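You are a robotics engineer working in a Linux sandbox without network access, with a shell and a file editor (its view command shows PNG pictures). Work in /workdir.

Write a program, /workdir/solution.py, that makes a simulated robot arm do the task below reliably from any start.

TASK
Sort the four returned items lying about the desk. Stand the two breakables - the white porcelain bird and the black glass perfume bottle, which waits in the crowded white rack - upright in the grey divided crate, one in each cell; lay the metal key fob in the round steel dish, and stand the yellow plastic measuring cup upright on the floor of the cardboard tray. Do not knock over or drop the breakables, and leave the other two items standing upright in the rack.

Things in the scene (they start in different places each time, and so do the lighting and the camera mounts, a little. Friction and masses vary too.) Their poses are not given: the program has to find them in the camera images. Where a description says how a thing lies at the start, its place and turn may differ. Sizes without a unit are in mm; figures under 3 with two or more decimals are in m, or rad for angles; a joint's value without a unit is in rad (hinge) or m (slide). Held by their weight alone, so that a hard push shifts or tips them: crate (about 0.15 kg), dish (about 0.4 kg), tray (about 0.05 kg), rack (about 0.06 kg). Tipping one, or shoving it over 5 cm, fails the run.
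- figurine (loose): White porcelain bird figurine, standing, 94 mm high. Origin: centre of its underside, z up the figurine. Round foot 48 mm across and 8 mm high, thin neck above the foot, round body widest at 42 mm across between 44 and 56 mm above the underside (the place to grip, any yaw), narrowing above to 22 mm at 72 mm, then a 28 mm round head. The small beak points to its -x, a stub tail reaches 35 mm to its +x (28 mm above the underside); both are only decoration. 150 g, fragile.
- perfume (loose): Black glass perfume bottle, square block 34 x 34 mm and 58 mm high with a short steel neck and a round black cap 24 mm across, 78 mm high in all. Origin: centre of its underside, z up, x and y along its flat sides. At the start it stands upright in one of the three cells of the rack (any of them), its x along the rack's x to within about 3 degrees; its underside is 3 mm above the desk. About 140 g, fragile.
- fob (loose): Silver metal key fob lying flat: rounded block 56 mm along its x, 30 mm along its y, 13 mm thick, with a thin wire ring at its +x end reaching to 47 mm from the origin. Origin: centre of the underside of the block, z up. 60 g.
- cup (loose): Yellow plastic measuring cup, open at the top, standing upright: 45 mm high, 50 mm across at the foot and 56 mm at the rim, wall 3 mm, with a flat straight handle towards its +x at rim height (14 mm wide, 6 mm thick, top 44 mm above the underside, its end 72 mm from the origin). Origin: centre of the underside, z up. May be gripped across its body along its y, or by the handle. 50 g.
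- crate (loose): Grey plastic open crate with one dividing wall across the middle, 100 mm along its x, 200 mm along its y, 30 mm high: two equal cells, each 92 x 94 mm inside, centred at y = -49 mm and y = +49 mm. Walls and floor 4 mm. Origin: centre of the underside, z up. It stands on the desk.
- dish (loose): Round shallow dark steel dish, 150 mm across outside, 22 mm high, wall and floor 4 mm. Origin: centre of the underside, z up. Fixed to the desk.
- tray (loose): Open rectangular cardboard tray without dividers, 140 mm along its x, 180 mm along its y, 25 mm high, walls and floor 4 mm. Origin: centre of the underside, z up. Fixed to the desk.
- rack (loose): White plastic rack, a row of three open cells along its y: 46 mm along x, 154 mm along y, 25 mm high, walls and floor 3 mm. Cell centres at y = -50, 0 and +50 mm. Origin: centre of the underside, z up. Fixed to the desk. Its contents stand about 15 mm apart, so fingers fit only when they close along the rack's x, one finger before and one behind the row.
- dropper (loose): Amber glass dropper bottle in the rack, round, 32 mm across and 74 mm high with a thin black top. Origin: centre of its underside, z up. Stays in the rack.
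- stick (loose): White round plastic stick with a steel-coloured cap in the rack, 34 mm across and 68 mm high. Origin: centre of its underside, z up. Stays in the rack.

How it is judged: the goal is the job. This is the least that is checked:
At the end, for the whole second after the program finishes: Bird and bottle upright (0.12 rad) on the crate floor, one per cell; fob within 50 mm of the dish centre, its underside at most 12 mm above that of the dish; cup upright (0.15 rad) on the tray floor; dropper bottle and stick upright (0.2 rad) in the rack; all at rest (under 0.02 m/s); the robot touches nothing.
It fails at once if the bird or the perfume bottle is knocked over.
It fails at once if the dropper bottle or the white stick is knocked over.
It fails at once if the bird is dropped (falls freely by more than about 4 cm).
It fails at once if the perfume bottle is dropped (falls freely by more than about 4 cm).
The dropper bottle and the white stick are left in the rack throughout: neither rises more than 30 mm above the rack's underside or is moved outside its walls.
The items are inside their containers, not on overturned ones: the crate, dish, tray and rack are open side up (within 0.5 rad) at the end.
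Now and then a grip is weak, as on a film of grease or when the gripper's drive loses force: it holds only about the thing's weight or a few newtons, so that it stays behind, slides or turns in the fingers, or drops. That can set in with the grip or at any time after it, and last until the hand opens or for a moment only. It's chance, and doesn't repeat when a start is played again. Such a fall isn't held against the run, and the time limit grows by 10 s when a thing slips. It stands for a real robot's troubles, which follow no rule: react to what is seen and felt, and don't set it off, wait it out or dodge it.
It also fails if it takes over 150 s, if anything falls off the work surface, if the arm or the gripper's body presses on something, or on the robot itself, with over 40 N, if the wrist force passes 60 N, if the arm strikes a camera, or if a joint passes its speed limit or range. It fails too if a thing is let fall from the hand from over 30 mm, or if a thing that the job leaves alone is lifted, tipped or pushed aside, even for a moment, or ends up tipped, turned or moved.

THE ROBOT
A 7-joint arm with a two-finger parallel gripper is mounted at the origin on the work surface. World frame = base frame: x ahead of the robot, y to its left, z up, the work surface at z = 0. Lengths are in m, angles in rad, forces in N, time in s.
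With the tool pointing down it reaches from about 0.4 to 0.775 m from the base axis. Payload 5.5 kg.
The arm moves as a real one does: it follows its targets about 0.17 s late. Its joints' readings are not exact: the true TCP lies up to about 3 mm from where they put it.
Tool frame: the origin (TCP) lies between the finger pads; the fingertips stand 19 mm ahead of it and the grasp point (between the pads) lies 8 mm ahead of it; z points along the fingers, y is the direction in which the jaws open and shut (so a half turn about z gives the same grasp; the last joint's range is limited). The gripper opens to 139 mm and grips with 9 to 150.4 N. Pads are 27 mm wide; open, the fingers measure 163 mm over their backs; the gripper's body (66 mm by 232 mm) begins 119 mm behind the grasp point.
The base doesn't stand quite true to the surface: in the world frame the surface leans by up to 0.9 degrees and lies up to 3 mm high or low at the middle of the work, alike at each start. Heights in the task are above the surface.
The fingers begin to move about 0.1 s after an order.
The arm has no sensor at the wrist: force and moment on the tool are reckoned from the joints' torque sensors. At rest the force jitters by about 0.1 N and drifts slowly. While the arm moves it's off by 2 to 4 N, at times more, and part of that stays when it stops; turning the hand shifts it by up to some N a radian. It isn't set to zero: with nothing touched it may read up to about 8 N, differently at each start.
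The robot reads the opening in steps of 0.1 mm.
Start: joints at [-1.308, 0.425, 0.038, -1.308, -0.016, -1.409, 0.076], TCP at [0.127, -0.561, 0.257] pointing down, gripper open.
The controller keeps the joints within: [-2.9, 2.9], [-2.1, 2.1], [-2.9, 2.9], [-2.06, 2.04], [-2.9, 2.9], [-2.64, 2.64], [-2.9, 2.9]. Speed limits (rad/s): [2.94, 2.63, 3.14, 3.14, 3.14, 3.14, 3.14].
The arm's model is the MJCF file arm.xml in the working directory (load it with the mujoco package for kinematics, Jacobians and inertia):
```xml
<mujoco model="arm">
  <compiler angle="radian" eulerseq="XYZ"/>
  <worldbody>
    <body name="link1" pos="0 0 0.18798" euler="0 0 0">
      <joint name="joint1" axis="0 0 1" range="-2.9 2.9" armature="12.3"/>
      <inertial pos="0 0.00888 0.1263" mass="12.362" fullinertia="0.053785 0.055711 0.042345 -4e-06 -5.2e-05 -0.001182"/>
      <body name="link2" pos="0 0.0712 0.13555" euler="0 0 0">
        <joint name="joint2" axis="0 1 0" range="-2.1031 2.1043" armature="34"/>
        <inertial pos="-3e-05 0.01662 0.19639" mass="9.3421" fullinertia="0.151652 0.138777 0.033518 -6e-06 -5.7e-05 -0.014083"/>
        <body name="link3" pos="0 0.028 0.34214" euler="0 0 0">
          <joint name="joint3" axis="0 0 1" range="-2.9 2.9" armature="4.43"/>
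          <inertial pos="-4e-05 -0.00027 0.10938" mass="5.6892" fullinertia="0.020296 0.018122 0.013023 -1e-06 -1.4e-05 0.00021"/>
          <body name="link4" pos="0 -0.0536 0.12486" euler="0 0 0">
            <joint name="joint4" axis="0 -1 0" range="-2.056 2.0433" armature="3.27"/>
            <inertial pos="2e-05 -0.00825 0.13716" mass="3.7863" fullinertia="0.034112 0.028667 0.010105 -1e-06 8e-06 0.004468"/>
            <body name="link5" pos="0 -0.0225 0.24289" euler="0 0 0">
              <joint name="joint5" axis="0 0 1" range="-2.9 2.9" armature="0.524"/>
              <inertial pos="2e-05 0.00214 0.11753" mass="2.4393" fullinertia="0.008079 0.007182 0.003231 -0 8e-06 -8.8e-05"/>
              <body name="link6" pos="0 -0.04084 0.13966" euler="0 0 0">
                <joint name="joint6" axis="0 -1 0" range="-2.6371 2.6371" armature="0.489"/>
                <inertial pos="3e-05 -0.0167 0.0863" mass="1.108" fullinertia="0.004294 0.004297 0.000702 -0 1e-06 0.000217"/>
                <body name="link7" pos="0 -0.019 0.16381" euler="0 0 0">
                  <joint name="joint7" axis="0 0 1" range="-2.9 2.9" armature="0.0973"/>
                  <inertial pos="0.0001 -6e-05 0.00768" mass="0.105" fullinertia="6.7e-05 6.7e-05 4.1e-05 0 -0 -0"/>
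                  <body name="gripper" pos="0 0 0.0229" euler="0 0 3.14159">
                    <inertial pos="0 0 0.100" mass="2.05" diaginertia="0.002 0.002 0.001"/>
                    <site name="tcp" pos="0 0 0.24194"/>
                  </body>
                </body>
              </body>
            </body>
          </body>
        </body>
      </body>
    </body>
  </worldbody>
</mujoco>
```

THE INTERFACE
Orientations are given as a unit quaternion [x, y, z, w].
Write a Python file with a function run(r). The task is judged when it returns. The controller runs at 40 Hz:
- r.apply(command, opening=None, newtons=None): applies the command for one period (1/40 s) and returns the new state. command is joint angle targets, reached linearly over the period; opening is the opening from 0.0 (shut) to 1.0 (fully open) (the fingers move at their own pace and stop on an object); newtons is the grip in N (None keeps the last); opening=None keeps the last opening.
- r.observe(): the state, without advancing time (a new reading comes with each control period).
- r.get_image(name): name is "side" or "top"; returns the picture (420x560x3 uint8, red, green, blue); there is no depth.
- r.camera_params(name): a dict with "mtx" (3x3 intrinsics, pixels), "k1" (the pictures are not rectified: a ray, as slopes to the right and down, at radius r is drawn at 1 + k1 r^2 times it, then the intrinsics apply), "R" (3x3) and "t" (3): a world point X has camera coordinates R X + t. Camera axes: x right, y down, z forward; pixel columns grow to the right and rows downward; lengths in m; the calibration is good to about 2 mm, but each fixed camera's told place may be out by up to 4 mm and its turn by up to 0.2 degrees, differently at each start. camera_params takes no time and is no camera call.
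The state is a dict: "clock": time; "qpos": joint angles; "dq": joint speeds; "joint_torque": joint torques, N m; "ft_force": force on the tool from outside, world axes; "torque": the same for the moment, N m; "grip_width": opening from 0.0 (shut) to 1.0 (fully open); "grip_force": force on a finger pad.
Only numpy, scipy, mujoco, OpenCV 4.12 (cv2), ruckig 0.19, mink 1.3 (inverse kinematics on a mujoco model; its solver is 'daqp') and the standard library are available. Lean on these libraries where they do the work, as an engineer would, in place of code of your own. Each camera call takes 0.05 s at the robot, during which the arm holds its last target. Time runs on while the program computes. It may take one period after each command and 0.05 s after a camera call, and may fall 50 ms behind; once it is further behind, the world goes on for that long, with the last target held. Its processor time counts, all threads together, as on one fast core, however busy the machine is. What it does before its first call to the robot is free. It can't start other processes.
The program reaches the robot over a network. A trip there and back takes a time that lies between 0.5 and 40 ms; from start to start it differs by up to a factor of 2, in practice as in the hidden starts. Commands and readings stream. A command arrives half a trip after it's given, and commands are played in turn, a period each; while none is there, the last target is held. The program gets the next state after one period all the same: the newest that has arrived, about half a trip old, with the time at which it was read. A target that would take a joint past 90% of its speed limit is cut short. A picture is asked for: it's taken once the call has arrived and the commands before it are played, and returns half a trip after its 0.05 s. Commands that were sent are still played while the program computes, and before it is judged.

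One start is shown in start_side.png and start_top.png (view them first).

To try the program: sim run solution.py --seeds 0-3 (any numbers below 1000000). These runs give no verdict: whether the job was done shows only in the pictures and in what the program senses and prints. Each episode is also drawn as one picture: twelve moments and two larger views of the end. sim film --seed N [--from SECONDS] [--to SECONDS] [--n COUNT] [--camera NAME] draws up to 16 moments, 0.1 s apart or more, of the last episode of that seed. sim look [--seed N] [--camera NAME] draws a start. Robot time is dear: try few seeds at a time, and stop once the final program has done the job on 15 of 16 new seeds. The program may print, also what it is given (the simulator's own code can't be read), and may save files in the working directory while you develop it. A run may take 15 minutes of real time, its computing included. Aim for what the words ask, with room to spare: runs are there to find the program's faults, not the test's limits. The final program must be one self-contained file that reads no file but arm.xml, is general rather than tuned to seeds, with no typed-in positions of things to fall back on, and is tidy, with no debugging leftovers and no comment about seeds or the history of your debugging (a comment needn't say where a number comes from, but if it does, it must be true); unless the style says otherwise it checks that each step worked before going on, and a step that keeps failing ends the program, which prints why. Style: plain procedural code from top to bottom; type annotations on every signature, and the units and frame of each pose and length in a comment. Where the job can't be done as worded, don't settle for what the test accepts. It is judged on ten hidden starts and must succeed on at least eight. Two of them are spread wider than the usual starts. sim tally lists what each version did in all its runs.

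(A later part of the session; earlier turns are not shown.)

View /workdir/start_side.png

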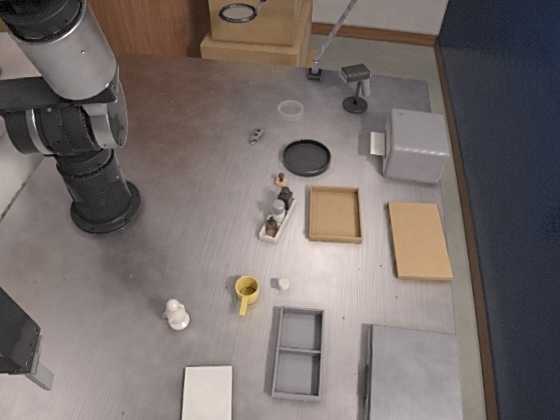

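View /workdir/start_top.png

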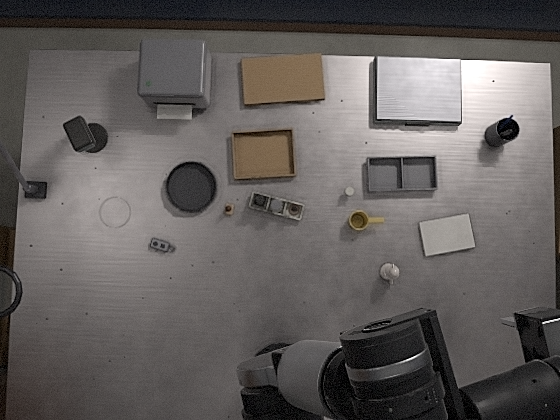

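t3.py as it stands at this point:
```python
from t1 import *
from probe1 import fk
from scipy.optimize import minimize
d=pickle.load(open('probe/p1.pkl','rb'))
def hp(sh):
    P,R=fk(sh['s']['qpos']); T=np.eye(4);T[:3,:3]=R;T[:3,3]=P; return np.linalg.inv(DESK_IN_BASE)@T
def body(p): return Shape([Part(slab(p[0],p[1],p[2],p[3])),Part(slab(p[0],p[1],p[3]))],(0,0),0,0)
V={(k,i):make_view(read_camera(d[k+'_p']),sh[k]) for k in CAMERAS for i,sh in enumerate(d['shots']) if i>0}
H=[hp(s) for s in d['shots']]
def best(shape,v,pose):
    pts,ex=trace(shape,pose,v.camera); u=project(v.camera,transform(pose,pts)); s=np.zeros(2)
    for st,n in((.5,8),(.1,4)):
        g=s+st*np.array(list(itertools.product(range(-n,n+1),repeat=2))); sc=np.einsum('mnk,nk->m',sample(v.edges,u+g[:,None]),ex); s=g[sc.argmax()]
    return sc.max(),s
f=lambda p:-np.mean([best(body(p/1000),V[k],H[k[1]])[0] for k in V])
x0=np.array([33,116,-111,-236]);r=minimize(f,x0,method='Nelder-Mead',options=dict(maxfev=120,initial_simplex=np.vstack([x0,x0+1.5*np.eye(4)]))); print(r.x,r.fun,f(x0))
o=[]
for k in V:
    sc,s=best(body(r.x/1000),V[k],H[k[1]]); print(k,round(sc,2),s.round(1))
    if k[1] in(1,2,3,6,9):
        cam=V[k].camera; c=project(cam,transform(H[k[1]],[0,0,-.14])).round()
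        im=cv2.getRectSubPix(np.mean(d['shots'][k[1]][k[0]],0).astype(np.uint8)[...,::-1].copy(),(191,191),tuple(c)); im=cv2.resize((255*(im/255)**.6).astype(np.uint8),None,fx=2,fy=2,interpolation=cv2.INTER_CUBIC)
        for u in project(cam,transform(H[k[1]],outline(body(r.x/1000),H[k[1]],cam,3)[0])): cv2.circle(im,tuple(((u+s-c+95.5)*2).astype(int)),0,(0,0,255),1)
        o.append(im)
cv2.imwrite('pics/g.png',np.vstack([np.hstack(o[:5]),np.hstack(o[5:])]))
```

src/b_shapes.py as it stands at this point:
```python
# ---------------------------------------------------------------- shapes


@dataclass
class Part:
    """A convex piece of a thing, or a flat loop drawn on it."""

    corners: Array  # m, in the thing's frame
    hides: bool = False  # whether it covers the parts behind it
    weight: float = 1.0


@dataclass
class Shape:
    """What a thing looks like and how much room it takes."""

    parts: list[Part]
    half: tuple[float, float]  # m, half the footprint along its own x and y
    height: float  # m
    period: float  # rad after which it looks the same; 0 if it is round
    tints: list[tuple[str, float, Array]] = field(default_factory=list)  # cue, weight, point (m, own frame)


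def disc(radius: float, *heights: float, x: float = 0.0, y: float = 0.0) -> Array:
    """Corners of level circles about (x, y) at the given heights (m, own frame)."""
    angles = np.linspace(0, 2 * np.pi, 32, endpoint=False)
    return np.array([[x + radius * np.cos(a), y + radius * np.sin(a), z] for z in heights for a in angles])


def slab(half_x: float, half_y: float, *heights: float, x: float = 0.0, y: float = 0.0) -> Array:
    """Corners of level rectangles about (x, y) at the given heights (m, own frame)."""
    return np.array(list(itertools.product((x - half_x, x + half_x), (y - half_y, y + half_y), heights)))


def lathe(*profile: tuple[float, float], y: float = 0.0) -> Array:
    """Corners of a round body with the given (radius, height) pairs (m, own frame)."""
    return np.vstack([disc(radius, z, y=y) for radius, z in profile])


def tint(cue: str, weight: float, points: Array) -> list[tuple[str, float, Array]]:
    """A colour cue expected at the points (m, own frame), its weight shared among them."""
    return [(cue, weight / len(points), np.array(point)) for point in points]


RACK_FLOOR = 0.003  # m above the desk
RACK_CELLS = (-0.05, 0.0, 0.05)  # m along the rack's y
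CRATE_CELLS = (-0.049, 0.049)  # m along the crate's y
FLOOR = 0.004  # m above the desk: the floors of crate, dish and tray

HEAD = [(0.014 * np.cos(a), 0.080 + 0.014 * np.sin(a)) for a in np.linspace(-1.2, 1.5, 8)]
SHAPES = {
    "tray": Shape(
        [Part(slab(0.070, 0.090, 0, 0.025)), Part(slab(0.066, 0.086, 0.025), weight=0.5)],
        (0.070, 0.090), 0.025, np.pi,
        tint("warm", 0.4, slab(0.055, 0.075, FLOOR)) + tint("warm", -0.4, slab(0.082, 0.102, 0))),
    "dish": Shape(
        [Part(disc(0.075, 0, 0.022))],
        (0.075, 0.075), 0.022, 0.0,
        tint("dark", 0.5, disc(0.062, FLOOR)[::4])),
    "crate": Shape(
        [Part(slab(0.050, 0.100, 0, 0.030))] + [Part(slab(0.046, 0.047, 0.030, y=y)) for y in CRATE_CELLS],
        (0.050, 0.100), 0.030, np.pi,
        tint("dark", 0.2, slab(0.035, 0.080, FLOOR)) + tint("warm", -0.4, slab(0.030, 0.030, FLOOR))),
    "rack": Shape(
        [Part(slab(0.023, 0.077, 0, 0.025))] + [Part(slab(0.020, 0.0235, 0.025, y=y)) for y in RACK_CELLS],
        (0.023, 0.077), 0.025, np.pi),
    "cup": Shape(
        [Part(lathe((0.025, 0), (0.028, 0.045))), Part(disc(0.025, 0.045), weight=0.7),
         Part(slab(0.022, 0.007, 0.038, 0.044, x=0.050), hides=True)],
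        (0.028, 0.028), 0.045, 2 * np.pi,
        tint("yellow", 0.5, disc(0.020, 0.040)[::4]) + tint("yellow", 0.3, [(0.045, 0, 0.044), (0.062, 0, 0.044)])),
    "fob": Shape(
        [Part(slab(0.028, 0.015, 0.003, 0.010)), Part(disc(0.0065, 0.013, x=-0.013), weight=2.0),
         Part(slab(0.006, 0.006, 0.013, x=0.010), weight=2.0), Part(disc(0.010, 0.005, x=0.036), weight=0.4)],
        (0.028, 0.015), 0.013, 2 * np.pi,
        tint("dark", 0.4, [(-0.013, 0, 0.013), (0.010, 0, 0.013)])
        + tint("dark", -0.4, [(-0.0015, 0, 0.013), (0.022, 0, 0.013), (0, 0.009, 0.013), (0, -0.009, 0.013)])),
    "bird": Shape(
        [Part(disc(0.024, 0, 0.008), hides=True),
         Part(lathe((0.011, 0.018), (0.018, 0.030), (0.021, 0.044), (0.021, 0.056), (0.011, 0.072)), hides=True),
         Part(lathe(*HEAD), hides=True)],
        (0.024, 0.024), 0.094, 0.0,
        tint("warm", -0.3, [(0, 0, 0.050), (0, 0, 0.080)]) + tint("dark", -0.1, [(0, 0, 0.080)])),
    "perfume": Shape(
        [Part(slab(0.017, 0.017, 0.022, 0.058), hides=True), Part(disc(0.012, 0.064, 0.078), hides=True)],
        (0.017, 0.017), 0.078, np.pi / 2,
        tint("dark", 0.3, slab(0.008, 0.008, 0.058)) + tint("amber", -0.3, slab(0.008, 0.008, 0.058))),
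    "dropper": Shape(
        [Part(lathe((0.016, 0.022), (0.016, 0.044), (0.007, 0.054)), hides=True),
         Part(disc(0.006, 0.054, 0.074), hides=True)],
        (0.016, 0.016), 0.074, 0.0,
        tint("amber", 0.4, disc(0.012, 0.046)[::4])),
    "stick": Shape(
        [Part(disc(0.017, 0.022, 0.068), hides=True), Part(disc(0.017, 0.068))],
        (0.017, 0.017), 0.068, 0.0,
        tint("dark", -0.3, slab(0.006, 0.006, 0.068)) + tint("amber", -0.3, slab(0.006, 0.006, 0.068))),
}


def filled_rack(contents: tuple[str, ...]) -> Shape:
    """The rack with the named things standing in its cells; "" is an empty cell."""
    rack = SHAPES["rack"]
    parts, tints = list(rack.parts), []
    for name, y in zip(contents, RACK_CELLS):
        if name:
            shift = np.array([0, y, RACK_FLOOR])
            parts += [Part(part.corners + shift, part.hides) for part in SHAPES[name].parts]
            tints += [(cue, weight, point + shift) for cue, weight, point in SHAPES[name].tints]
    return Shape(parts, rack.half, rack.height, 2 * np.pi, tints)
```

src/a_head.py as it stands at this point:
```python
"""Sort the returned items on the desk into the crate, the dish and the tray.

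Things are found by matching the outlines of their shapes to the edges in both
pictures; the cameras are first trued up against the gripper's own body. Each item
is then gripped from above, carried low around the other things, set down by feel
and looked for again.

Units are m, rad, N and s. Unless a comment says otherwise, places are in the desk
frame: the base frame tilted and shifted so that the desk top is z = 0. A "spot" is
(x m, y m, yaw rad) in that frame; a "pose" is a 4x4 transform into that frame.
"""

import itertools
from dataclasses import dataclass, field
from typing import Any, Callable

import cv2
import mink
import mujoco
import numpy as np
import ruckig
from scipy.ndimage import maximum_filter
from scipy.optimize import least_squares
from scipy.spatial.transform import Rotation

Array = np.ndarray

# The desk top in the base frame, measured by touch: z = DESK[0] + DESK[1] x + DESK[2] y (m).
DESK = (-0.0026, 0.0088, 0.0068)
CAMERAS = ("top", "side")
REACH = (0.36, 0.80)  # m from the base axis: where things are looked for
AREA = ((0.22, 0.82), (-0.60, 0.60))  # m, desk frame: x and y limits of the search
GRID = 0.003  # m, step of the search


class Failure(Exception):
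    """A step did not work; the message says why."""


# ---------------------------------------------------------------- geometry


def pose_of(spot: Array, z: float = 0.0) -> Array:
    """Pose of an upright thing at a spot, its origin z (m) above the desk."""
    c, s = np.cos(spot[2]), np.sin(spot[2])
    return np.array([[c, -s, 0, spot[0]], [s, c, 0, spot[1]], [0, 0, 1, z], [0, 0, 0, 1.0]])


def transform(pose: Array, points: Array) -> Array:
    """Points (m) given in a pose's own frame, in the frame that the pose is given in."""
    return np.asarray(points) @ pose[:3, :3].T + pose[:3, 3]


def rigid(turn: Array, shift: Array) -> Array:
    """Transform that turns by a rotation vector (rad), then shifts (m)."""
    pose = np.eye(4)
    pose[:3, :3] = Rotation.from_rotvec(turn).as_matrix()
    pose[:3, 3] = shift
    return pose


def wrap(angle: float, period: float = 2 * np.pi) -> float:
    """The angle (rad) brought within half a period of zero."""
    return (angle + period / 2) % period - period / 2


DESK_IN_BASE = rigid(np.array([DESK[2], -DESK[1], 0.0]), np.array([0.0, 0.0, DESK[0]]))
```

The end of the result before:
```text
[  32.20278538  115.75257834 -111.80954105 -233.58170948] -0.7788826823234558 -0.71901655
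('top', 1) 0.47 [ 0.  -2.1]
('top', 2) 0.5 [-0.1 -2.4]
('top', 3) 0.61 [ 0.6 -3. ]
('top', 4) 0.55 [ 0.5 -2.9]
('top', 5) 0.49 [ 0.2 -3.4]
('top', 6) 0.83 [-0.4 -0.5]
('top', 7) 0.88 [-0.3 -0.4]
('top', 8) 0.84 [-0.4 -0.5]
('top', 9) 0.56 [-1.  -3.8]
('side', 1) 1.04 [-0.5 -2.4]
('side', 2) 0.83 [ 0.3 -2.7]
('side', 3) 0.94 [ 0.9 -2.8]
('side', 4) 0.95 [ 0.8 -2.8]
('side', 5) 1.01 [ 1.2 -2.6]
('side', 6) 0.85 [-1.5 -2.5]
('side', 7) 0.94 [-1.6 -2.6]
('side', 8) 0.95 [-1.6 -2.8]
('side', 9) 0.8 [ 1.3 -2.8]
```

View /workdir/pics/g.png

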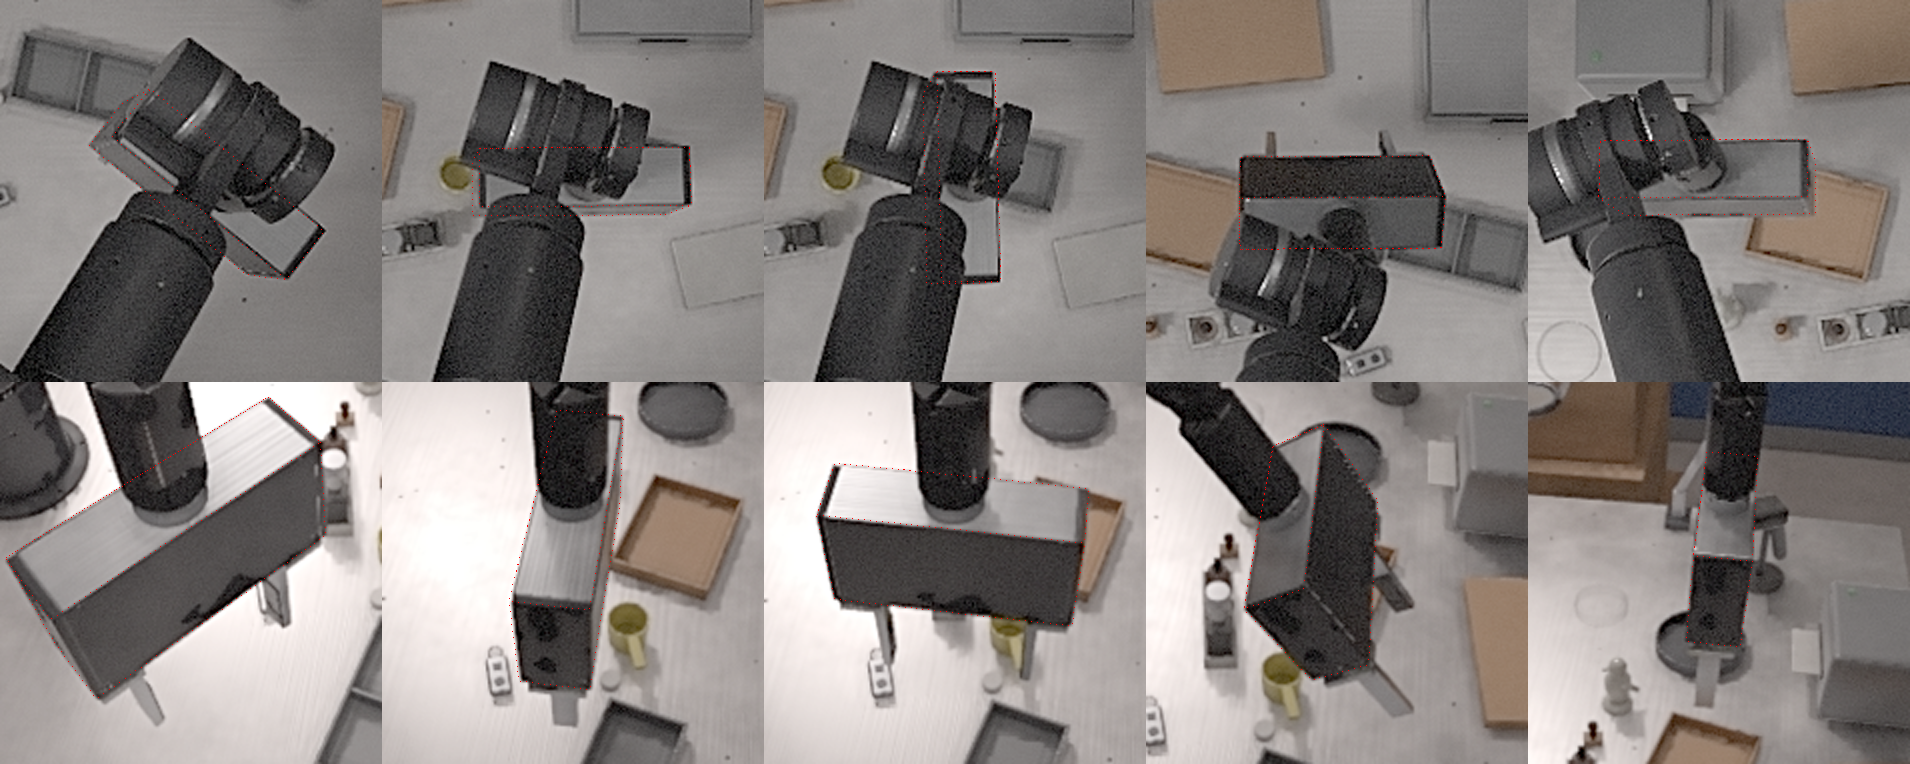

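```bash
cd /workdir; python - <<'E'
s=open('t3.py').read()
a=s.index("x0=np.array")
s=s[:a]+"""
sh=body(np.array([32.2,115.8,-111.8,-233.6])/1000); A=np.array([0,0,-.173])
obs={k:project(V[k].camera,transform(H[k[1]],A))+best(sh,V[k],H[k[1]])[1] for k in V}
def res(x):
    o=[]
    for k in V:
        c=V[k].camera; j=CAMERAS.index(k[0])*6; c=Camera(c.mtx,c.k1,rigid(x[j:j+3]*.002,x[j+3:j+6]*.003)@c.desk)
        o.append((project(c,transform(H[k[1]],A+x[12:]/1000))-obs[k])/.2)
    return np.r_[np.concatenate(o),x[:12]]
r=least_squares(res,np.zeros(15),loss='soft_l1'); print(r.x.round(2)); print((r.fun[:-12]*.2).reshape(-1,2).round(2))
"""
open('t4.py','w').write(s)
E
python t4.py
```

```text
[ 0.85 -0.19  2.71 -0.13 -1.21  0.45 -0.25  0.9   0.36 -0.19  0.34 -0.89
  0.07 -0.91 -9.14]
[[ 0.16 -0.07]
 [ 0.11 -0.07]
 [-0.27  0.16]
 [-0.27  0.06]
 [-0.    0.07]
 [ 0.09 -0.08]
 [-0.01 -0.08]
 [ 0.09 -0.08]
 [-0.05  0.14]
 [ 0.06 -0.38]
 [ 0.14 -0.16]
 [-0.09  0.39]
 [ 0.01  0.39]
 [ 0.3   0.03]
 [-0.1  -0.12]
 [-0.1  -0.02]
 [-0.    0.58]
 [-0.15 -0.25]]
```

```bash
cd /workdir; python - <<'E'
s=open('src/b_shapes.py').read()
s=s.replace("slab(0.017, 0.017, 0.022, 0.058)","slab(0.017, 0.017, 0, 0.058)").replace("lathe((0.016, 0.022), (0.016","lathe((0.016, 0), (0.016").replace("disc(0.017, 0.022, 0.068)","disc(0.017, 0, 0.068)")
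s=s[:s.index("}\n\n\ndef filled_rack")]+'''    # Small things that also lie about the desk and must be left alone; sizes taken from the pictures.
    "stamp": Shape(
        [Part(slab(0.017, 0.012, 0, 0.012)), Part(lathe((0.004, 0.012), (0.008, 0.030), (0.005, 0.038)), hides=True)],
        (0.017, 0.012), 0.040, np.pi,
        tint("warm", 0.3, slab(0.012, 0.007, 0.012)) + tint("dark", 0.2, [(0, 0, 0.034)])
        + tint("warm", -0.3, slab(0.024, 0.019, 0))),
    "vial": Shape(
        [Part(disc(0.013, 0.030, 0.038))],
        (0.013, 0.013), 0.040, 0.0,
        tint("dark", -0.2, [(0, 0, 0.038)])),
    "lid": Shape(
        [Part(disc(0.044, 0.020)), Part(disc(0.041, 0.020))],
        (0.045, 0.045), 0.022, 0.0),
}
# The gripper's body in the tool frame (m); its extent along z is taken from the pictures.
HAND = Shape([Part(slab(0.0325, 0.116, -0.242, -0.120)), Part(slab(0.0325, 0.116, -0.242))], (0.033, 0.116), 0.122, np.pi)


def filled_rack(contents: tuple[str, ...], only: str = "") -> Shape:
    """The rack with the named things in its cells; if only one is named, the rest merely hide it."""
    rack = SHAPES["rack"]
    parts, tints = ([] if only else list(rack.parts)), []
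    for name, y in zip(contents, RACK_CELLS):
        shift, counted = np.array([0, y, RACK_FLOOR]), only in ("", name)
        for part in SHAPES[name].parts:
            above_walls = np.maximum(part.corners + shift, (-np.inf, -np.inf, rack.height))
            parts.append(Part(above_walls, part.hides, float(counted)))
        if counted:
            tints += [(cue, weight, point + shift) for cue, weight, point in SHAPES[name].tints]
    return Shape(parts, rack.half, rack.height, 2 * np.pi, tints)


'''
open('src/b_shapes.py','w').write(s)
E
cat > src/d_scene.py <<'E'
# ---------------------------------------------------------------- the scene

LEAST_SCORE = {"tray": 0.75, "dish": 0.9, "crate": 0.65, "cup": 0.9, "rack": 0.7, "fob": 0.65, "bird": 0.33,
               "perfume": 0.6, "stamp": 0.5, "vial": 0.4, "lid": 0.3}
BYSTANDERS = ("stamp", "vial", "lid")
RACK_ORDERS = list(itertools.permutations(("perfume", "dropper", "stick")))
Scene = dict[str, Array]  # the spot of each thing


def loose_fit(shape: Shape, views: list[View], spot: Array) -> tuple[float, Array]:
    """Score and spot of a shape fitted in each view on its own, which forgives camera errors."""
    fits = [refine(shape, [view], spot, steps=(0.003, 0.001)) for view in views]
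    return float(np.mean([score for score, _ in fits])), np.mean([found for _, found in fits], axis=0)


def search(name: str, views: list[View], allowed: Callable[[Array], Array]) -> tuple[float, Array]:
    """The best score and spot of an upright thing among the allowed (x, y) places (m)."""
    shape = SHAPES[name]
    spots = candidates(shape, views[0], allowed, 5 if shape.period else 25)
    if name == "fob":
        spots += [spot + np.append(-0.003 * pose_of(spot)[:2, 0], np.pi) for spot in spots[:2]]
    fits = [loose_fit(shape, views, spot) for spot in spots]
    return max(fits, key=lambda fit: fit[0], default=(0.0, np.zeros(3)))


def search_rack(views: list[View], allowed: Callable[[Array], Array]) -> tuple[float, Array, tuple[str, ...]]:
    """The best score, spot and order of contents of the rack among the allowed (x, y) places (m)."""
    fits = []
    for spot in candidates(SHAPES["rack"], views[0], allowed, 6):
        scores = [refine(filled_rack(order), views[:1], spot, steps=(0.002,))[0] for order in RACK_ORDERS]
        order = RACK_ORDERS[int(np.argmax(scores))]
        fits.append((*loose_fit(filled_rack(order), views, spot), order))
    return max(fits, key=lambda fit: fit[0])


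def survey(views: list[View]) -> tuple[Scene, tuple[str, ...]]:
    """Find everything on the desk; also returns the order of the rack's contents along its y."""
    scene: Scene = {}
    order: tuple[str, ...] = ()

    def vacant(places: Array) -> Array:
        """Which (x, y) places (m) are clear of the things found so far."""
        return np.all([places[..., 0] > 0] + [gap(name, spot, places) > 0.010 for name, spot in scene.items()], axis=0)

    for name in ("tray", "dish", "crate", "cup", "rack", "fob", "bird", *BYSTANDERS):
        if name == "rack":
            score, spot, order = search_rack(views, vacant)
        else:
            score, spot = search(name, views, vacant)
        if score >= LEAST_SCORE[name]:
            scene[name] = spot
        elif name not in BYSTANDERS:
            raise Failure(f"the {name} is not to be seen (best match {score:.2f})")
    return scene, order


def sight(shape: Shape, view: View, pose: Array, anchor: Array, span: int) -> tuple[float, Array]:
    """Slide a shape's outline up to span pixels onto the view's edges.

    Returns the score and the pixel at which its anchor point (m, own frame) then lies.
    """
    points, expected = trace(shape, pose, view.camera)
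    pixels = project(view.camera, transform(pose, points))
    shift = np.zeros(2)
    for step, count in ((0.5, 2 * span), (0.1, 4)):
        shifts = shift + step * np.array(list(itertools.product(range(-count, count + 1), repeat=2)))
        scores = np.einsum("mnk,nk->m", sample(view.edges, pixels + shifts[:, None]), expected)
        shift = shifts[scores.argmax()]
    return float(scores.max()), project(view.camera, transform(pose, anchor)) + shift


def true_up(views: list[View], hand_views: list[tuple[Array, list[View]]],
            marks: list[tuple[Shape, Array]]) -> list[Camera]:
    """Cameras corrected to agree with the arm's own readings and with each other.

    hand_views pairs tool poses with the views taken at them; marks pairs shapes with
    their rough spots in views.
    """
    middle = np.array([0, 0, -0.181])  # m, tool frame: the middle of the gripper's body
    hand_sightings, mark_sightings = [], []
    for pose, taken in hand_views:
        for index, view in enumerate(taken):
            score, pixel = sight(HAND, view, pose, middle, 7)
            if score > 0.35:
                hand_sightings.append((index, transform(pose, middle), pixel, 0.3 if score > 0.65 else 0.5))
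    for index in range(len(views)):
        if sum(sighting[0] == index for sighting in hand_sightings) < 2:
            raise Failure(f"the {CAMERAS[index]} camera does not show the gripper where it should be")
    for number, (shape, spot) in enumerate(marks):
        anchor = np.array([0, 0, 0.8 * shape.height])  # m, own frame
        for index, view in enumerate(views):
            pose = pose_of(refine(shape, [view], spot)[1])
            mark_sightings.append((index, number, pose[2, 3] + anchor[2], project(view.camera, transform(pose, anchor))))

    def corrected(unknowns: Array) -> list[Camera]:
        """The cameras turned in units of 2.5 mrad and shifted in units of 3 mm."""
        return [Camera(view.camera.mtx, view.camera.k1, rigid(0.0025 * each[:3], 0.003 * each[3:]) @ view.camera.desk)
                for view, each in zip(views, unknowns[:12].reshape(2, 6))]

    def residuals(unknowns: Array) -> Array:
        """Misfits in units of their expected size; unknowns 12 on are the desk's rise and the marks' shifts (mm)."""
        cameras, rise, shifts = corrected(unknowns), 0.001 * unknowns[12], 0.001 * unknowns[13:].reshape(-1, 2)
        misfits = [unknowns[:12], unknowns[12:13] / 1.5]
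        misfits += [(project(cameras[index], point) - pixel) / noise for index, point, pixel, noise in hand_sightings]
        misfits += [(project(cameras[index], np.append(marks[number][1][:2] + shifts[number], z + rise)) - pixel) / 0.4
                    for index, number, z, pixel in mark_sightings]
        return np.concatenate(misfits)

    fit = least_squares(residuals, np.zeros(13 + 2 * len(marks)), loss="soft_l1", f_scale=1.5, max_nfev=30)
    DEBUG("trueup", fit)
    lift = rigid(np.zeros(3), np.array([0, 0, 0.001 * fit.x[12]]))
    return [Camera(camera.mtx, camera.k1, camera.desk @ lift) for camera in corrected(fit.x)]


def pin_down(scene: Scene, order: tuple[str, ...], views: list[View]) -> None:
    """Fit every spot closely to both views and add the rack's contents to the scene."""
    for name, spot in scene.items():
        scene[name] = refine(filled_rack(order) if name == "rack" else SHAPES[name], views, spot)[1]
    for name, y in zip(order, RACK_CELLS):
        spot = refine(filled_rack(order, only=name), views, scene["rack"], steps=(0.001, 0.0004))[1]
        scene[name] = np.append(transform(pose_of(spot), [0, y, 0])[:2], scene["rack"][2])


def support(scene: Scene, spot: Array) -> float:
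    """Height (m) of the floor under a spot: a container's or the desk's."""
    for name, floor in (("crate", FLOOR), ("tray", FLOOR), ("dish", FLOOR), ("rack", RACK_FLOOR)):
        if gap(name, scene[name], spot[:2]) < 0:
            return floor
    return 0.0


E
cat > src/e_arm.py <<'E'
# ---------------------------------------------------------------- moving
# A "hand" is (x m, y m, z m, yaw rad, pitch rad): the grasp point in the desk frame, the
# direction of the tool's x, and how far the fingers lean from straight down towards that x.

PERIOD = 1 / 40  # s
STROKE = 0.139  # m, the full opening
GRASP_AHEAD = 0.008  # m from the TCP to the grasp point
TIP_AHEAD = 0.011  # m from the grasp point to the fingertips
FINGER = (0.0135, 0.012)  # m: half a finger's width, and its thickness
TRAVEL_Z = 0.14  # m, height of the grasp point at which the empty hand clears everything
HAND_METRIC = np.array([1, 1, 1, 0.25, 0.45])  # m of path that a unit of each hand coordinate counts as
Watch = Callable[[dict], bool]


@dataclass
class Arm:
    """The robot, and what it was last told."""

    robot: Any
    ik: mink.Configuration  # at the joint targets
    measured: mink.Configuration
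    state: dict
    hand: Array
    opening: float  # m
    newtons: float


def tool_pose(hand: Array) -> Array:
    """Pose of the tool frame for a hand."""
    pose = np.eye(4)
    pose[:3, :3] = Rotation.from_euler("ZYX", [hand[3], -hand[4], np.pi]).as_matrix()
    pose[:3, 3] = hand[:3] - GRASP_AHEAD * pose[:3, 2]
    return pose


def measured_pose(arm: Arm) -> Array:
    """Pose of the tool frame by the joints' readings."""
    arm.measured.update(arm.state["qpos"])
    return np.linalg.inv(DESK_IN_BASE) @ arm.measured.get_transform_frame_to_world("tcp", "site").as_matrix()


def measured_point(arm: Arm) -> Array:
    """The grasp point (m, desk frame) by the joints' readings."""
    return transform(measured_pose(arm), [0, 0, GRASP_AHEAD])


def width(state: dict) -> float:
    """The gap between the pads (m)."""
    return state["grip_width"] * STROKE


def connect(robot: Any) -> Arm:
    """Set up the kinematics at the robot's present joint angles."""
    model = mujoco.MjModel.from_xml_path("arm.xml")
    model.jnt_range[:] *= 0.985
    state = robot.observe()
    arm = Arm(robot, mink.Configuration(model, state["qpos"]), mink.Configuration(model), state,
              np.zeros(5), min(width(state), STROKE), GRIP)
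    pose = measured_pose(arm)
    arm.hand = np.array([*measured_point(arm), np.arctan2(pose[1, 0], pose[0, 0]), 0.0])
    return arm


def solve_joints(ik: mink.Configuration, hand: Array) -> float:
    """Step a configuration towards a hand, keeping the elbow up; returns the miss (m and rad)."""
    tool = mink.FrameTask("tcp", "site", position_cost=1.0, orientation_cost=0.5)
    tool.set_target(mink.SE3.from_matrix(DESK_IN_BASE @ tool_pose(hand)))
    elbow = mink.PostureTask(ik.model, cost=[0.002, 0.002, 0.01, 0.002, 0.002, 0.002, 0.002])
    for _ in range(2):
        elbow.set_target(ik.q * (1, 1, 0.97, 1, 1, 1, 1))
        ik.integrate_inplace(mink.solve_ik(ik, [tool, elbow], PERIOD, "daqp"), PERIOD)
    return float(np.linalg.norm(tool.compute_error(ik)))


def tick(arm: Arm, hand: Array) -> dict:
    """Command a hand for one period."""
    if solve_joints(arm.ik, hand) > 0.01:
        raise Failure(f"the arm cannot reach {np.round(hand, 3)}")
    arm.hand = np.array(hand)
    arm.state = arm.robot.apply(arm.ik.q, arm.opening / STROKE, arm.newtons)
    return arm.state


def hold(arm: Arm, seconds: float) -> list[dict]:
    """Stay put; returns the states read meanwhile."""
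    return [tick(arm, arm.hand) for _ in range(round(seconds / PERIOD))]


def settle(arm: Arm) -> None:
    """Wait until the arm has caught up with its target."""
    for _ in range(24):
        tick(arm, arm.hand)
        if np.abs(arm.state["qpos"] - arm.ik.q).max() < 0.0005:
            return


def follow(arm: Arm, path: Array, speed: float, acceleration: float, watch: Watch | None = None) -> bool:
    """Move smoothly along a row of hands (m/s, m/s^2); brakes and returns False if the watch fires."""
    along = np.append(0, np.cumsum(np.linalg.norm(np.diff(path, axis=0) * HAND_METRIC, axis=1)))
    generator, goal, now = ruckig.Ruckig(1, PERIOD), ruckig.InputParameter(1), ruckig.OutputParameter(1)
    goal.current_position, goal.target_position = [0.0], [along[-1]]
    goal.max_velocity, goal.max_acceleration, goal.max_jerk = [speed], [acceleration], [8 * acceleration]
    calm, result = True, ruckig.Result.Working
    while result == ruckig.Result.Working:
        result = generator.update(goal, now)
        now.pass_to_input(goal)
        state = tick(arm, np.array([np.interp(now.new_position[0], along, column) for column in path.T]))
        if calm and watch and watch(state):
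            calm = False
            goal.control_interface = ruckig.ControlInterface.Velocity
            goal.max_acceleration, goal.max_jerk = [max(acceleration, 1.0)], [20.0]
    return calm


def to_height(arm: Arm, z: float, speed: float, watch: Watch | None = None) -> bool:
    """Move the grasp point straight up or down to z (m) at a speed (m/s); False if the watch fires."""
    end = arm.hand.copy()
    end[2] = z
    return follow(arm, np.array([arm.hand, end]), speed, max(4 * speed, 0.2), watch)


def arc(start: Array, end: Array) -> Array:
    """A row of hands from one to another that swings about the base."""
    path = np.linspace(start, end, 81)
    radius = np.linspace(np.hypot(*start[:2]), np.hypot(*end[:2]), len(path))
    angle = np.linspace(bearing(start), bearing(end), len(path))
    path[:, 0], path[:, 1] = radius * np.cos(angle), radius * np.sin(angle)
    return path


def bearing(place: Array) -> float:
    """Direction (rad) of a place (m, desk frame) from the base."""
    return float(np.arctan2(place[1], place[0]))


def travel(arm: Arm, hand: Array) -> None:
    """Take the empty hand to a place above the things on the desk."""
    if arm.hand[2] < TRAVEL_Z - 0.001:
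        to_height(arm, TRAVEL_Z, 0.25)
    follow(arm, arc(arm.hand, hand), 0.7, 1.6)
    settle(arm)


def pushed_up(arm: Arm, newtons: float) -> Watch:
    """A watch that fires when the upward force has grown by so many N from what it is now."""
    rest = np.mean([state["ft_force"][2] for state in hold(arm, 0.075)])
    return lambda state: state["ft_force"][2] - rest > newtons


def look(arm: Arm, cameras: list[Camera], frames: int) -> list[View]:
    """A view from each camera, averaged over some frames."""
    pictures = [[arm.robot.get_image(name) for _ in range(frames)] for name in CAMERAS]
    DEBUG("look", arm, cameras, pictures)
    return [make_view(camera, taken) for camera, taken in zip(cameras, pictures)]


E
cat > src/f_job.py <<'E'
# ---------------------------------------------------------------- the job


@dataclass
class Item:
    """How an item is handled."""

    home: str  # the container it belongs in
    across: float  # m between the pads when it is gripped
    grip_z: float  # m of the grasp point above its underside
    turns: tuple[float, ...]  # rad, the tool yaws that grip it, in its own frame
    sweep: tuple[tuple[float, float], ...]  # m: radii swept when carried, each from a height above its underside


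ITEMS = {
    "bird": Item("crate", 0.042, 0.049, tuple(np.arange(12) * np.pi / 12), ((0.037, 0.0),)),
    "cup": Item("tray", 0.056, 0.034, (0.0, -0.3, 0.3, -0.6, 0.6), ((0.043, 0.0), (0.073, 0.036))),
    "fob": Item("dish", 0.030, 0.0135, (0.0,), ((0.047, 0.0),)),
    "perfume": Item("crate", 0.034, 0.041, (0.0, np.pi / 2), ((0.032, 0.0),)),
}
GRIP = 18.0  # N
SLACK = 0.009  # m between each open pad and the item
CARRY_Z = 0.055  # m, least height of a carried item's underside: above the containers and small things
TRIES = 4


def plan_grip(scene: Scene, name: str) -> tuple[Array, float]:
    """The hand and the opening (m) that grip an item with most room around the fingers."""
    item, spot = ITEMS[name], scene[name]
    z = support(scene, spot) + item.grip_z
    options = []
    for turn, slack in itertools.product(item.turns, (SLACK, 0.006, 0.004)):
        yaw = bearing(spot) + wrap(spot[2] + turn - bearing(spot), np.pi)
        inner = item.across / 2 + slack
        fingers = [(x, side * y, 0) for x in np.linspace(-1, 1, 5) * FINGER[0]
                   for y in (inner, inner + FINGER[1]) for side in (-1, 1)]
        places = transform(pose_of(np.append(spot[:2], yaw)), fingers)[:, :2]
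        room = min([0.030] + [headroom(scene, other, places, z - TIP_AHEAD).min() for other in scene if other != name])
        cost = (-room - 2 * min(room, 0.004) - 0.9 * slack - slack * (room > 0.008)
                + 0.002 * abs(yaw - bearing(spot)) + (0.012 * abs(turn) if name == "cup" else 0))
        options.append((cost, room, np.array([*spot[:2], z, yaw, 0.0]), 2 * inner))
    _, room, hand, opening = min(options, key=lambda option: option[0])
    DEBUG("print", name, "room", room, "opening", opening, hand)
    if room < 0:
        raise Failure(f"there is no room for the fingers beside the {name}")
    return hand, opening


def headroom(scene: Scene, name: str, places: Array, z: float) -> Array:
    """Clearance (m) between a thing and (x, y) places (m) at height z (m); a container is hollow."""
    level = gap(name, scene[name], places)
    if name in ("crate", "tray", "dish"):
        level = np.abs(level + 0.002) - 0.002
    above = z - SHAPES[name].height - (0.0 if name in ("crate", "tray", "dish", "rack") else FLOOR)
    return np.maximum(level, 3 * above)


def plan_carry(scene: Scene, name: str, start: Array, end: Array) -> Array:
    """A row of hands that carries an item low, around the other things where it can, else over them."""
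    item = ITEMS[name]
    direct = arc(start, end)
    share = np.linspace(0, 1, len(direct))
    chord = end[:2] - start[:2]
    sideways = np.array([-chord[1], chord[0]]) / max(np.linalg.norm(chord), 0.05)
    bends = [a * np.sin(np.pi * share) + b * np.sin(2 * np.pi * share)
             for a in np.linspace(-0.18, 0.18, 13) for b in np.linspace(-0.08, 0.08, 9)]
    places = direct[:, :2] + np.array(bends)[..., None] * sideways
    heights, over = np.full(places.shape[:2], CARRY_Z), np.zeros(places.shape[:2])
    for other, spot in scene.items():
        if other != name:
            distance = gap(other, spot, places)
            for radius, rise in item.sweep:
                needed = SHAPES[other].height + FLOOR + 0.010 - rise
                heights = np.where(distance < radius + 0.010, np.maximum(heights, needed), heights)
            over += (distance < 0.035) * (1 if other in ("crate", "tray", "dish") else 3)
    strides = np.linalg.norm(np.diff(places, axis=1, prepend=places[:, :1]), axis=2)
    radius = np.linalg.norm(places, axis=2)
    ends = radius[0, [0, -1]]
    outside = (radius < min(0.40, *ends) - 0.001) | (radius > max(0.72, *ends) + 0.001) | (
        places[..., 0] > max(0.68, direct[:, 0].max() + 0.001))
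    best = np.argmin((strides * (1 + 1.5 * over + 60 * (heights - CARRY_Z))).sum(axis=1) + 100 * outside.any(axis=1))

    along = np.cumsum(strides[best])
    apart = np.maximum(np.abs(along[:, None] - along) - 0.010, 0)
    direct[:, :2] = places[best]
    direct[:, 2] = item.grip_z + gaussian_filter1d((heights[best] - 0.4 * apart).max(axis=1), 1.5, mode="nearest")
    return direct


def destination(scene: Scene, name: str) -> Array:
    """The hand that sets an item down in its container, the gripper's body turned across the reach."""
    item = ITEMS[name]
    place = scene[item.home][:2]
    if item.home == "crate":
        cells = transform(pose_of(scene["crate"]), [(0, y, 0) for y in CRATE_CELLS])[:, :2]
        mate = scene["perfume" if name == "bird" else "bird"]
        if gap("crate", scene["crate"], mate[:2]) < 0:
            place = max(cells, key=lambda cell: np.linalg.norm(cell - mate[:2]))
        else:
            place = min(cells, key=lambda cell: np.linalg.norm(cell - scene[name][:2]) - np.linalg.norm(cell - mate[:2]))
    place = place * min(1.0, 0.765 / np.linalg.norm(place))
    return np.array([*place, FLOOR + item.grip_z, bearing(place), 0.0])


def at_home(scene: Scene, name: str) -> bool:
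    """Whether an item's spot is well inside its container, and in a crate cell of its own."""
    home, spot = ITEMS[name].home, scene[name]
    if home != "crate":
        return bool(gap(home, scene[home], spot[:2]) < -0.032)
    local, mate = ((scene[each][:2] - scene["crate"][:2]) @ pose_of(scene["crate"])[:2, :2]
                   for each in (name, "perfume" if name == "bird" else "bird"))
    shared = box_gap(mate, SHAPES["crate"].half) < 0 and mate[1] * local[1] > 0
    return bool(box_gap(np.abs(local) - (0, CRATE_CELLS[1]), (0.046, 0.047)) < -0.014 and not shared)


def ease_jaws(arm: Arm, opening: float, speed: float) -> None:
    """Bring the commanded opening (m) to a value at a speed (m/s)."""
    for arm.opening in np.linspace(arm.opening, opening, int(abs(opening - arm.opening) / speed / PERIOD) + 2):
        tick(arm, arm.hand)


def grip(arm: Arm, name: str, hand: Array, opening: float) -> bool:
    """Come down around an item and close on it; whether it is between the pads."""
    item = ITEMS[name]
    arm.opening, arm.newtons = opening, GRIP
    travel(arm, np.array([*hand[:2], TRAVEL_Z, *hand[3:]]))
    near_floor = item.grip_z - TIP_AHEAD < 0.008
    if not to_height(arm, hand[2] + 0.004 * near_floor, 0.10, pushed_up(arm, 14.0)):
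        return False
    settle(arm)
    if near_floor and not to_height(arm, hand[2], 0.003, pushed_up(arm, 5.0)):
        to_height(arm, measured_point(arm)[2] + 0.0015, 0.02)
    DEBUG("mark", name + " close")
    ease_jaws(arm, item.across - 0.006, 0.035)
    arm.opening = 0.0
    hold(arm, 0.45)
    DEBUG("print", name, "width", width(arm.state), arm.state["grip_force"])
    return abs(width(arm.state) - item.across) < 0.006


def release(arm: Arm, name: str) -> None:
    """Open the fingers gently around an item and rise clear of it."""
    arm.opening = max(width(arm.state), 0.0)
    ease_jaws(arm, ITEMS[name].across + 2 * SLACK, 0.05)
    hold(arm, 0.25)
    to_height(arm, max(TRAVEL_Z, arm.hand[2] + 0.04), 0.15)


def set_down(arm: Arm, z: float) -> None:
    """Lower a held item until it is felt to land, which is expected with the grasp point at z (m)."""
    settle(arm)
    landed = pushed_up(arm, 6.0)
    if to_height(arm, z + 0.004, 0.04, landed):
        settle(arm)
        to_height(arm, z - 0.002, 0.006, pushed_up(arm, 3.0))
    DEBUG("print", "landed", (measured_point(arm)[2] - z) * 1000, (arm.hand[2] - z) * 1000)
    to_height(arm, measured_point(arm)[2], 0.03)


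def move_item(arm: Arm, scene: Scene, name: str) -> None:
    """Try once to put an item in its container; its spot in the scene becomes where it was let go."""
    hand, opening = plan_grip(scene, name)
    end = destination(scene, name)
    path = plan_carry(scene, name, hand, end)
    if not grip(arm, name, hand, opening):
        print(f"the grip on the {name} missed")
        release(arm, name)
        return
    held = width(arm.state)

    def slipping(state: dict) -> bool:
        """Whether the pads have closed in or lost their force."""
        return abs(width(state) - held) > 0.003

    DEBUG("mark", name + " lift")
    carried = to_height(arm, path[0, 2], 0.08, slipping) and follow(arm, path, 0.18, 0.4, slipping)
    DEBUG("mark", name + " down")
    if carried:
        set_down(arm, end[2])
    else:
        print(f"the {name} slipped")
        hold(arm, 0.5)
    scene[name] = np.array([*arm.hand[:2], scene[name][2] + arm.hand[3] - hand[3]])
    DEBUG("mark", name + " release")
    release(arm, name)


def find_again(scene: Scene, name: str, views: list[View]) -> None:
    """Update the spots of an item that was let go and of its container."""
    home = ITEMS[name].home
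    scene[home] = refine(SHAPES[home], views, scene[home])[1]
    last = scene[name]
    score, spot = refine(SHAPES[name], views, last, support(scene, last))
    DEBUG("print", name, "seen", score, (spot - last) * (1000, 1000, 57))
    if score < LEAST_SCORE[name]:
        _, spot = search(name, views, lambda places: np.linalg.norm(places - last[:2], axis=-1) < 0.12)
        score, spot = refine(SHAPES[name], views, spot, support(scene, spot))
        DEBUG("print", name, "searched", score, (spot - last) * (1000, 1000, 57))
    if score < LEAST_SCORE[name]:
        raise Failure(f"the {name} is not to be seen standing (best match {score:.2f})")
    scene[name] = spot


def show_hand(arm: Arm, cameras: list[Camera]) -> list[tuple[Array, list[View]]]:
    """Hold the gripper up to the cameras across the work area; returns tool poses and their views."""
    shown = []
    for radius, angle, pitch in ((0.52, -0.5, 0.0), (0.68, -0.3, 0.55), (0.68, 0.25, 0.55), (0.54, 0.5, 0.0)):  # m, rad
        travel(arm, np.array([radius * np.cos(angle), radius * np.sin(angle), TRAVEL_Z + 0.01, angle, pitch]))
        hold(arm, 0.1)
        shown.append((measured_pose(arm), look(arm, cameras, 1)))
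    return shown


def sort_items(arm: Arm) -> None:
    """Do the whole job."""
    aside = arm.hand.copy()
    cameras = [read_camera(arm.robot.camera_params(name)) for name in CAMERAS]
    views = look(arm, cameras, 5)
    scene, order = survey(views)
    marks = [(filled_rack(order), scene["rack"])] + [(SHAPES[name], scene[name]) for name in ("fob", "cup", "dish")]
    cameras = true_up(views, show_hand(arm, cameras), marks)
    pin_down(scene, order, [View(camera, view.edges, view.cues) for camera, view in zip(cameras, views)])
    DEBUG("scene", scene, order)

    for name in ITEMS:
        for _ in range(TRIES):
            move_item(arm, scene, name)
            travel(arm, aside)
            find_again(scene, name, look(arm, cameras, 3))
            if at_home(scene, name):
                print(f"the {name} is in the {ITEMS[name].home}")
                break
        else:
            raise Failure(f"the {name} is not in the {ITEMS[name].home} after {TRIES} tries")


def run(r: Any) -> None:
    """Sort the items, or print why that could not be done."""
    cv2.setNumThreads(1)
    try:
        sort_items(connect(r))
    except Failure as failure:
        print(f"stopped: {failure}")
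E
sed -i 's/from scipy.ndimage import maximum_filter/from scipy.ndimage import gaussian_filter1d, maximum_filter/' src/a_head.py
cat > devtail.py <<'E'

import pickle, time
REC=dict(log=[],looks=[],marks=[]); _R=[None]
def DEBUG(kind,*a):
    t=_R[0].observe()['clock'] if _R[0] else 0
    if kind=='print': print(f'{t:.1f}',*[np.round(x,4) if not isinstance(x,str) else x for x in a])
    elif kind=='mark': REC['marks'].append((t,a[0]))
    elif kind=='look': REC['looks'].append(dict(t=t,pose=measured_pose(a[0]),cams=[(c.mtx,c.k1,c.desk) for c in a[1]],pics=a[2]))
    elif kind=='trueup': print(f'{t:.1f} cal',a[0].x[:13].round(1),'rms',np.sqrt(np.mean(a[0].fun[13:]**2)).round(2),len(a[0].fun))
    elif kind=='scene': REC['scene']={k:v.copy() for k,v in a[0].items()}; REC['order']=a[1]; print(f'{t:.1f}',a[1],[k for k in BYSTANDERS if k not in a[0]])
class _W:
    def __init__(s,r): s.r=r
    def __getattr__(s,k): return getattr(s.r,k)
    def apply(s,q,o=None,n=None):
        st=s.r.apply(q,o,n); REC['log'].append(np.r_[st['clock'],q,st['qpos'],st['ft_force'],st['torque'],st['grip_width']*139,st['grip_force'],o*139]); return st
_run=run
def run(r):
    _R[0]=r; np.set_printoptions(suppress=True,linewidth=200)
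    tag='%08d'%(int(abs(r.camera_params('top')['t'][0])*1e8)); print('tag',tag)
    try: _run(_W(r))
    finally: pickle.dump(REC,open(f'/workdir/runs/{tag}.pkl','wb'))
E
mkdir -p runs; cat > build.sh <<'E'
cat src/[a-f]_*.py > /tmp/all.py; cat /tmp/all.py devtail.py > dev.py; grep -v '^ *DEBUG(' /tmp/all.py > solution.py
E
sh build.sh; cat > t5.py <<'E'
from dev import *
import glob
cv2.setNumThreads(1)
for f in sorted(glob.glob('data/cap*')):
    d=pickle.load(open(f,'rb')); t0=time.process_time()
    views=[make_view(read_camera(d[k+'_p']),d[k]) for k in CAMERAS]
    sc,order=survey(views); t1=time.process_time()-t0; pin_down(sc,order,views)
    print(round(t1,1),{k:(sc[k][:2].round(3).tolist(),round(loose_fit(SHAPES[k],views,sc[k])[0],2)) for k in BYSTANDERS+('fob',) if k in sc})
    for n in ITEMS:
        h,o=plan_grip(sc,n); e=destination(sc,n); p=plan_carry(sc,n,h,e); sc[n]=np.r_[e[:2],0]
E
OMP_NUM_THREADS=1 python t5.py
```

```text
2.9 {'stamp': ([0.447, 0.148], 0.99), 'vial': ([0.54, -0.162], 1.02), 'lid': ([0.418, 0.449], 0.62), 'fob': ([0.397, -0.161], 1.21)}
0.0 bird room 0.0295 opening 0.06 [0.4705 0.229  0.049  0.5236 0.    ]
0.0 cup room 0.03 opening 0.074 [ 0.55   -0.0795  0.034  -1.182   0.    ]
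0.0 fob room 0.03 opening 0.048 [ 0.3966 -0.1606  0.0135 -1.2213  0.    ]
0.0 perfume room 0.024 opening 0.052 [ 0.4639 -0.032   0.044  -1.395   0.    ]
2.9 {'stamp': ([0.599, 0.116], 0.87), 'vial': ([0.612, -0.16], 1.36), 'lid': ([0.446, 0.486], 0.58), 'fob': ([0.369, 0.339], 1.08)}
0.0 bird room 0.03 opening 0.06 [ 0.5434 -0.1675  0.049  -0.2618  0.    ]
0.0 cup room 0.0282 opening 0.074 [0.4935 0.0809 0.034  0.946  0.    ]
0.0 fob room 0.03 opening 0.048 [0.369  0.3389 0.0135 1.874  0.    ]
0.0 perfume room 0.024 opening 0.052 [ 0.4376 -0.095   0.044  -1.3522  0.    ]
2.8 {'stamp': ([0.586, 0.105], 0.82), 'vial': ([0.697, -0.29], 1.13), 'lid': ([0.408, 0.441], 0.86), 'fob': ([0.521, 0.175], 0.87)}
0.0 bird room 0.03 opening 0.06 [0.5084 0.3731 0.049  0.5236 0.    ]
0.0 cup room 0.03 opening 0.074 [ 0.4474 -0.0546  0.034  -0.9568  0.    ]
0.0 fob room 0.03 opening 0.048 [0.5215 0.1752 0.0135 0.8209 0.    ]
0.0 perfume room 0.024 opening 0.052 [ 0.4445 -0.2045  0.044  -1.7473  0.    ]
2.9 {'stamp': ([0.618, 0.195], 0.85), 'vial': ([0.576, -0.15], 0.86), 'lid': ([0.41, 0.463], 0.8), 'fob': ([0.414, -0.186], 1.19)}
0.0 bird room 0.03 opening 0.06 [0.367  0.3776 0.049  0.7854 0.    ]
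0.0 cup room 0.03 opening 0.074 [0.509  0.1664 0.034  0.6417 0.    ]
0.0 fob room 0.03 opening 0.048 [ 0.414  -0.1861  0.0135 -0.5575  0.    ]
0.0 perfume room 0.024 opening 0.052 [0.4633 0.0686 0.044  1.4204 0.    ]
2.8 {'stamp': ([0.601, 0.119], 0.95), 'vial': ([0.531, -0.181], 1.16), 'lid': ([0.405, 0.487], 0.62), 'fob': ([0.385, 0.274], 1.18)}
0.0 bird room 0.03 opening 0.06 [ 0.4671 -0.249   0.049  -0.5236  0.    ]
0.0 cup room 0.03 opening 0.074 [ 0.523  -0.0989  0.034  -1.0031  0.    ]
0.0 fob room 0.0196 opening 0.048 [0.3851 0.2739 0.0135 1.8088 0.    ]
0.0 perfume room 0.024 opening 0.052 [ 0.4511 -0.0523  0.044  -1.6214  0.    ]
2.8 {'stamp': ([0.561, 0.154], 1.0), 'vial': ([0.614, -0.18], 1.26), 'lid': ([0.461, 0.591], 0.84), 'fob': ([0.506, 0.21], 1.05)}
0.0 bird room 0.03 opening 0.06 [ 0.5199 -0.1706  0.049  -0.2618  0.    ]
0.0 cup room 0.03 opening 0.074 [ 0.2934 -0.3641  0.034   0.4636  0.    ]
0.0 fob room 0.0214 opening 0.048 [0.5059 0.21   0.0135 0.922  0.    ]
0.0 perfume room 0.024 opening 0.052 [0.3901 0.309  0.044  1.4605 0.    ]
3.0 {'stamp': ([0.461, 0.182], 0.92), 'vial': ([0.608, -0.181], 0.94), 'lid': ([0.468, 0.461], 0.88), 'fob': ([0.503, 0.112], 1.04)}
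0.0 bird room 0.03 opening 0.06 [ 0.4945 -0.0125  0.049   0.      0.    ]
0.0 cup room 0.03 opening 0.074 [ 0.325  -0.293   0.034  -0.8832  0.    ]
0.0 fob room 0.03 opening 0.048 [ 0.503   0.1119  0.0135 -1.1124  0.    ]
0.0 perfume room 0.024 opening 0.052 [0.4293 0.2448 0.044  1.8186 0.    ]
3.1 {'stamp': ([0.577, 0.131], 1.06), 'vial': ([0.565, -0.155], 0.99), 'lid': ([0.402, 0.487], 0.89), 'fob': ([0.554, -0.054], 1.03)}
0.0 bird room 0.03 opening 0.06 [ 0.4395  0.0175  0.049  -0.      0.    ]
0.0 cup room 0.03 opening 0.074 [0.3306 0.303  0.034  2.1884 0.    ]
0.0 fob room 0.0274 opening 0.048 [ 0.5535 -0.054   0.0135 -1.2109  0.    ]
0.0 perfume room 0.024 opening 0.052 [ 0.4535 -0.304   0.044  -1.3132  0.    ]
2.9 {'stamp': ([0.571, 0.116], 1.03), 'vial': ([0.574, -0.147], 0.77), 'lid': ([0.473, 0.436], 0.92), 'fob': ([0.558, -0.079], 1.09)}
0.0 bird room 0.03 opening 0.06 [0.3451 0.3165 0.049  0.7854 0.    ]
0.0 cup room 0.03 opening 0.074 [ 0.3976 -0.3216  0.034  -2.0227  0.    ]
0.0 fob room 0.0276 opening 0.048 [ 0.5579 -0.0789  0.0135 -1.0315  0.    ]
0.0 perfume room 0.024 opening 0.052 [0.4735 0.2062 0.044  1.4527 0.    ]
2.6 {'stamp': ([0.545, 0.185], 0.95), 'vial': ([0.568, -0.092], 1.43), 'lid': ([0.413, 0.493], 0.57), 'fob': ([0.445, 0.103], 1.05)}
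0.0 bird room 0.03 opening 0.06 [ 0.497  -0.0525  0.049   0.      0.    ]
0.0 cup room 0.03 opening 0.074 [ 0.4591  0.3055  0.034  -0.6788  0.    ]
0.0 fob room 0.03 opening 0.048 [ 0.4454  0.1029  0.0135 -0.6207  0.    ]
0.0 perfume room 0.024 opening 0.052 [ 0.4911 -0.2546  0.044  -1.5112  0.    ]
2.9 {'stamp': ([0.54, 0.172], 0.98), 'vial': ([0.576, -0.188], 0.93), 'lid': ([0.411, 0.501], 0.77), 'fob': ([0.515, 0.034], 0.95)}
0.0 bird room 0.03 opening 0.06 [ 0.4895 -0.2159  0.049  -0.5236  0.    ]
0.0 cup room 0.03 opening 0.074 [ 0.4216 -0.089   0.034   0.8008  0.    ]
0.0 fob room 0.03 opening 0.048 [ 0.5153  0.0336  0.0135 -0.5229  0.    ]
0.0 perfume room 0.024 opening 0.052 [0.3652 0.2825 0.044  1.3736 0.    ]
2.7 {'stamp': ([0.633, 0.201], 1.14), 'vial': ([0.627, -0.131], 1.15), 'lid': ([0.403, 0.453], 0.65), 'fob': ([0.372, 0.306], 1.06)}
0.0 bird room 0.03 opening 0.06 [ 0.526  -0.3771  0.049  -0.5236  0.    ]
0.0 cup room 0.0174 opening 0.074 [ 0.5322  0.1714  0.034  -0.0491  0.    ]
0.0 fob room 0.03 opening 0.048 [0.3721 0.3055 0.0135 1.2044 0.    ]
0.0 perfume room 0.024 opening 0.052 [ 0.4629  0.0268  0.044  -1.5112  0.    ]
```

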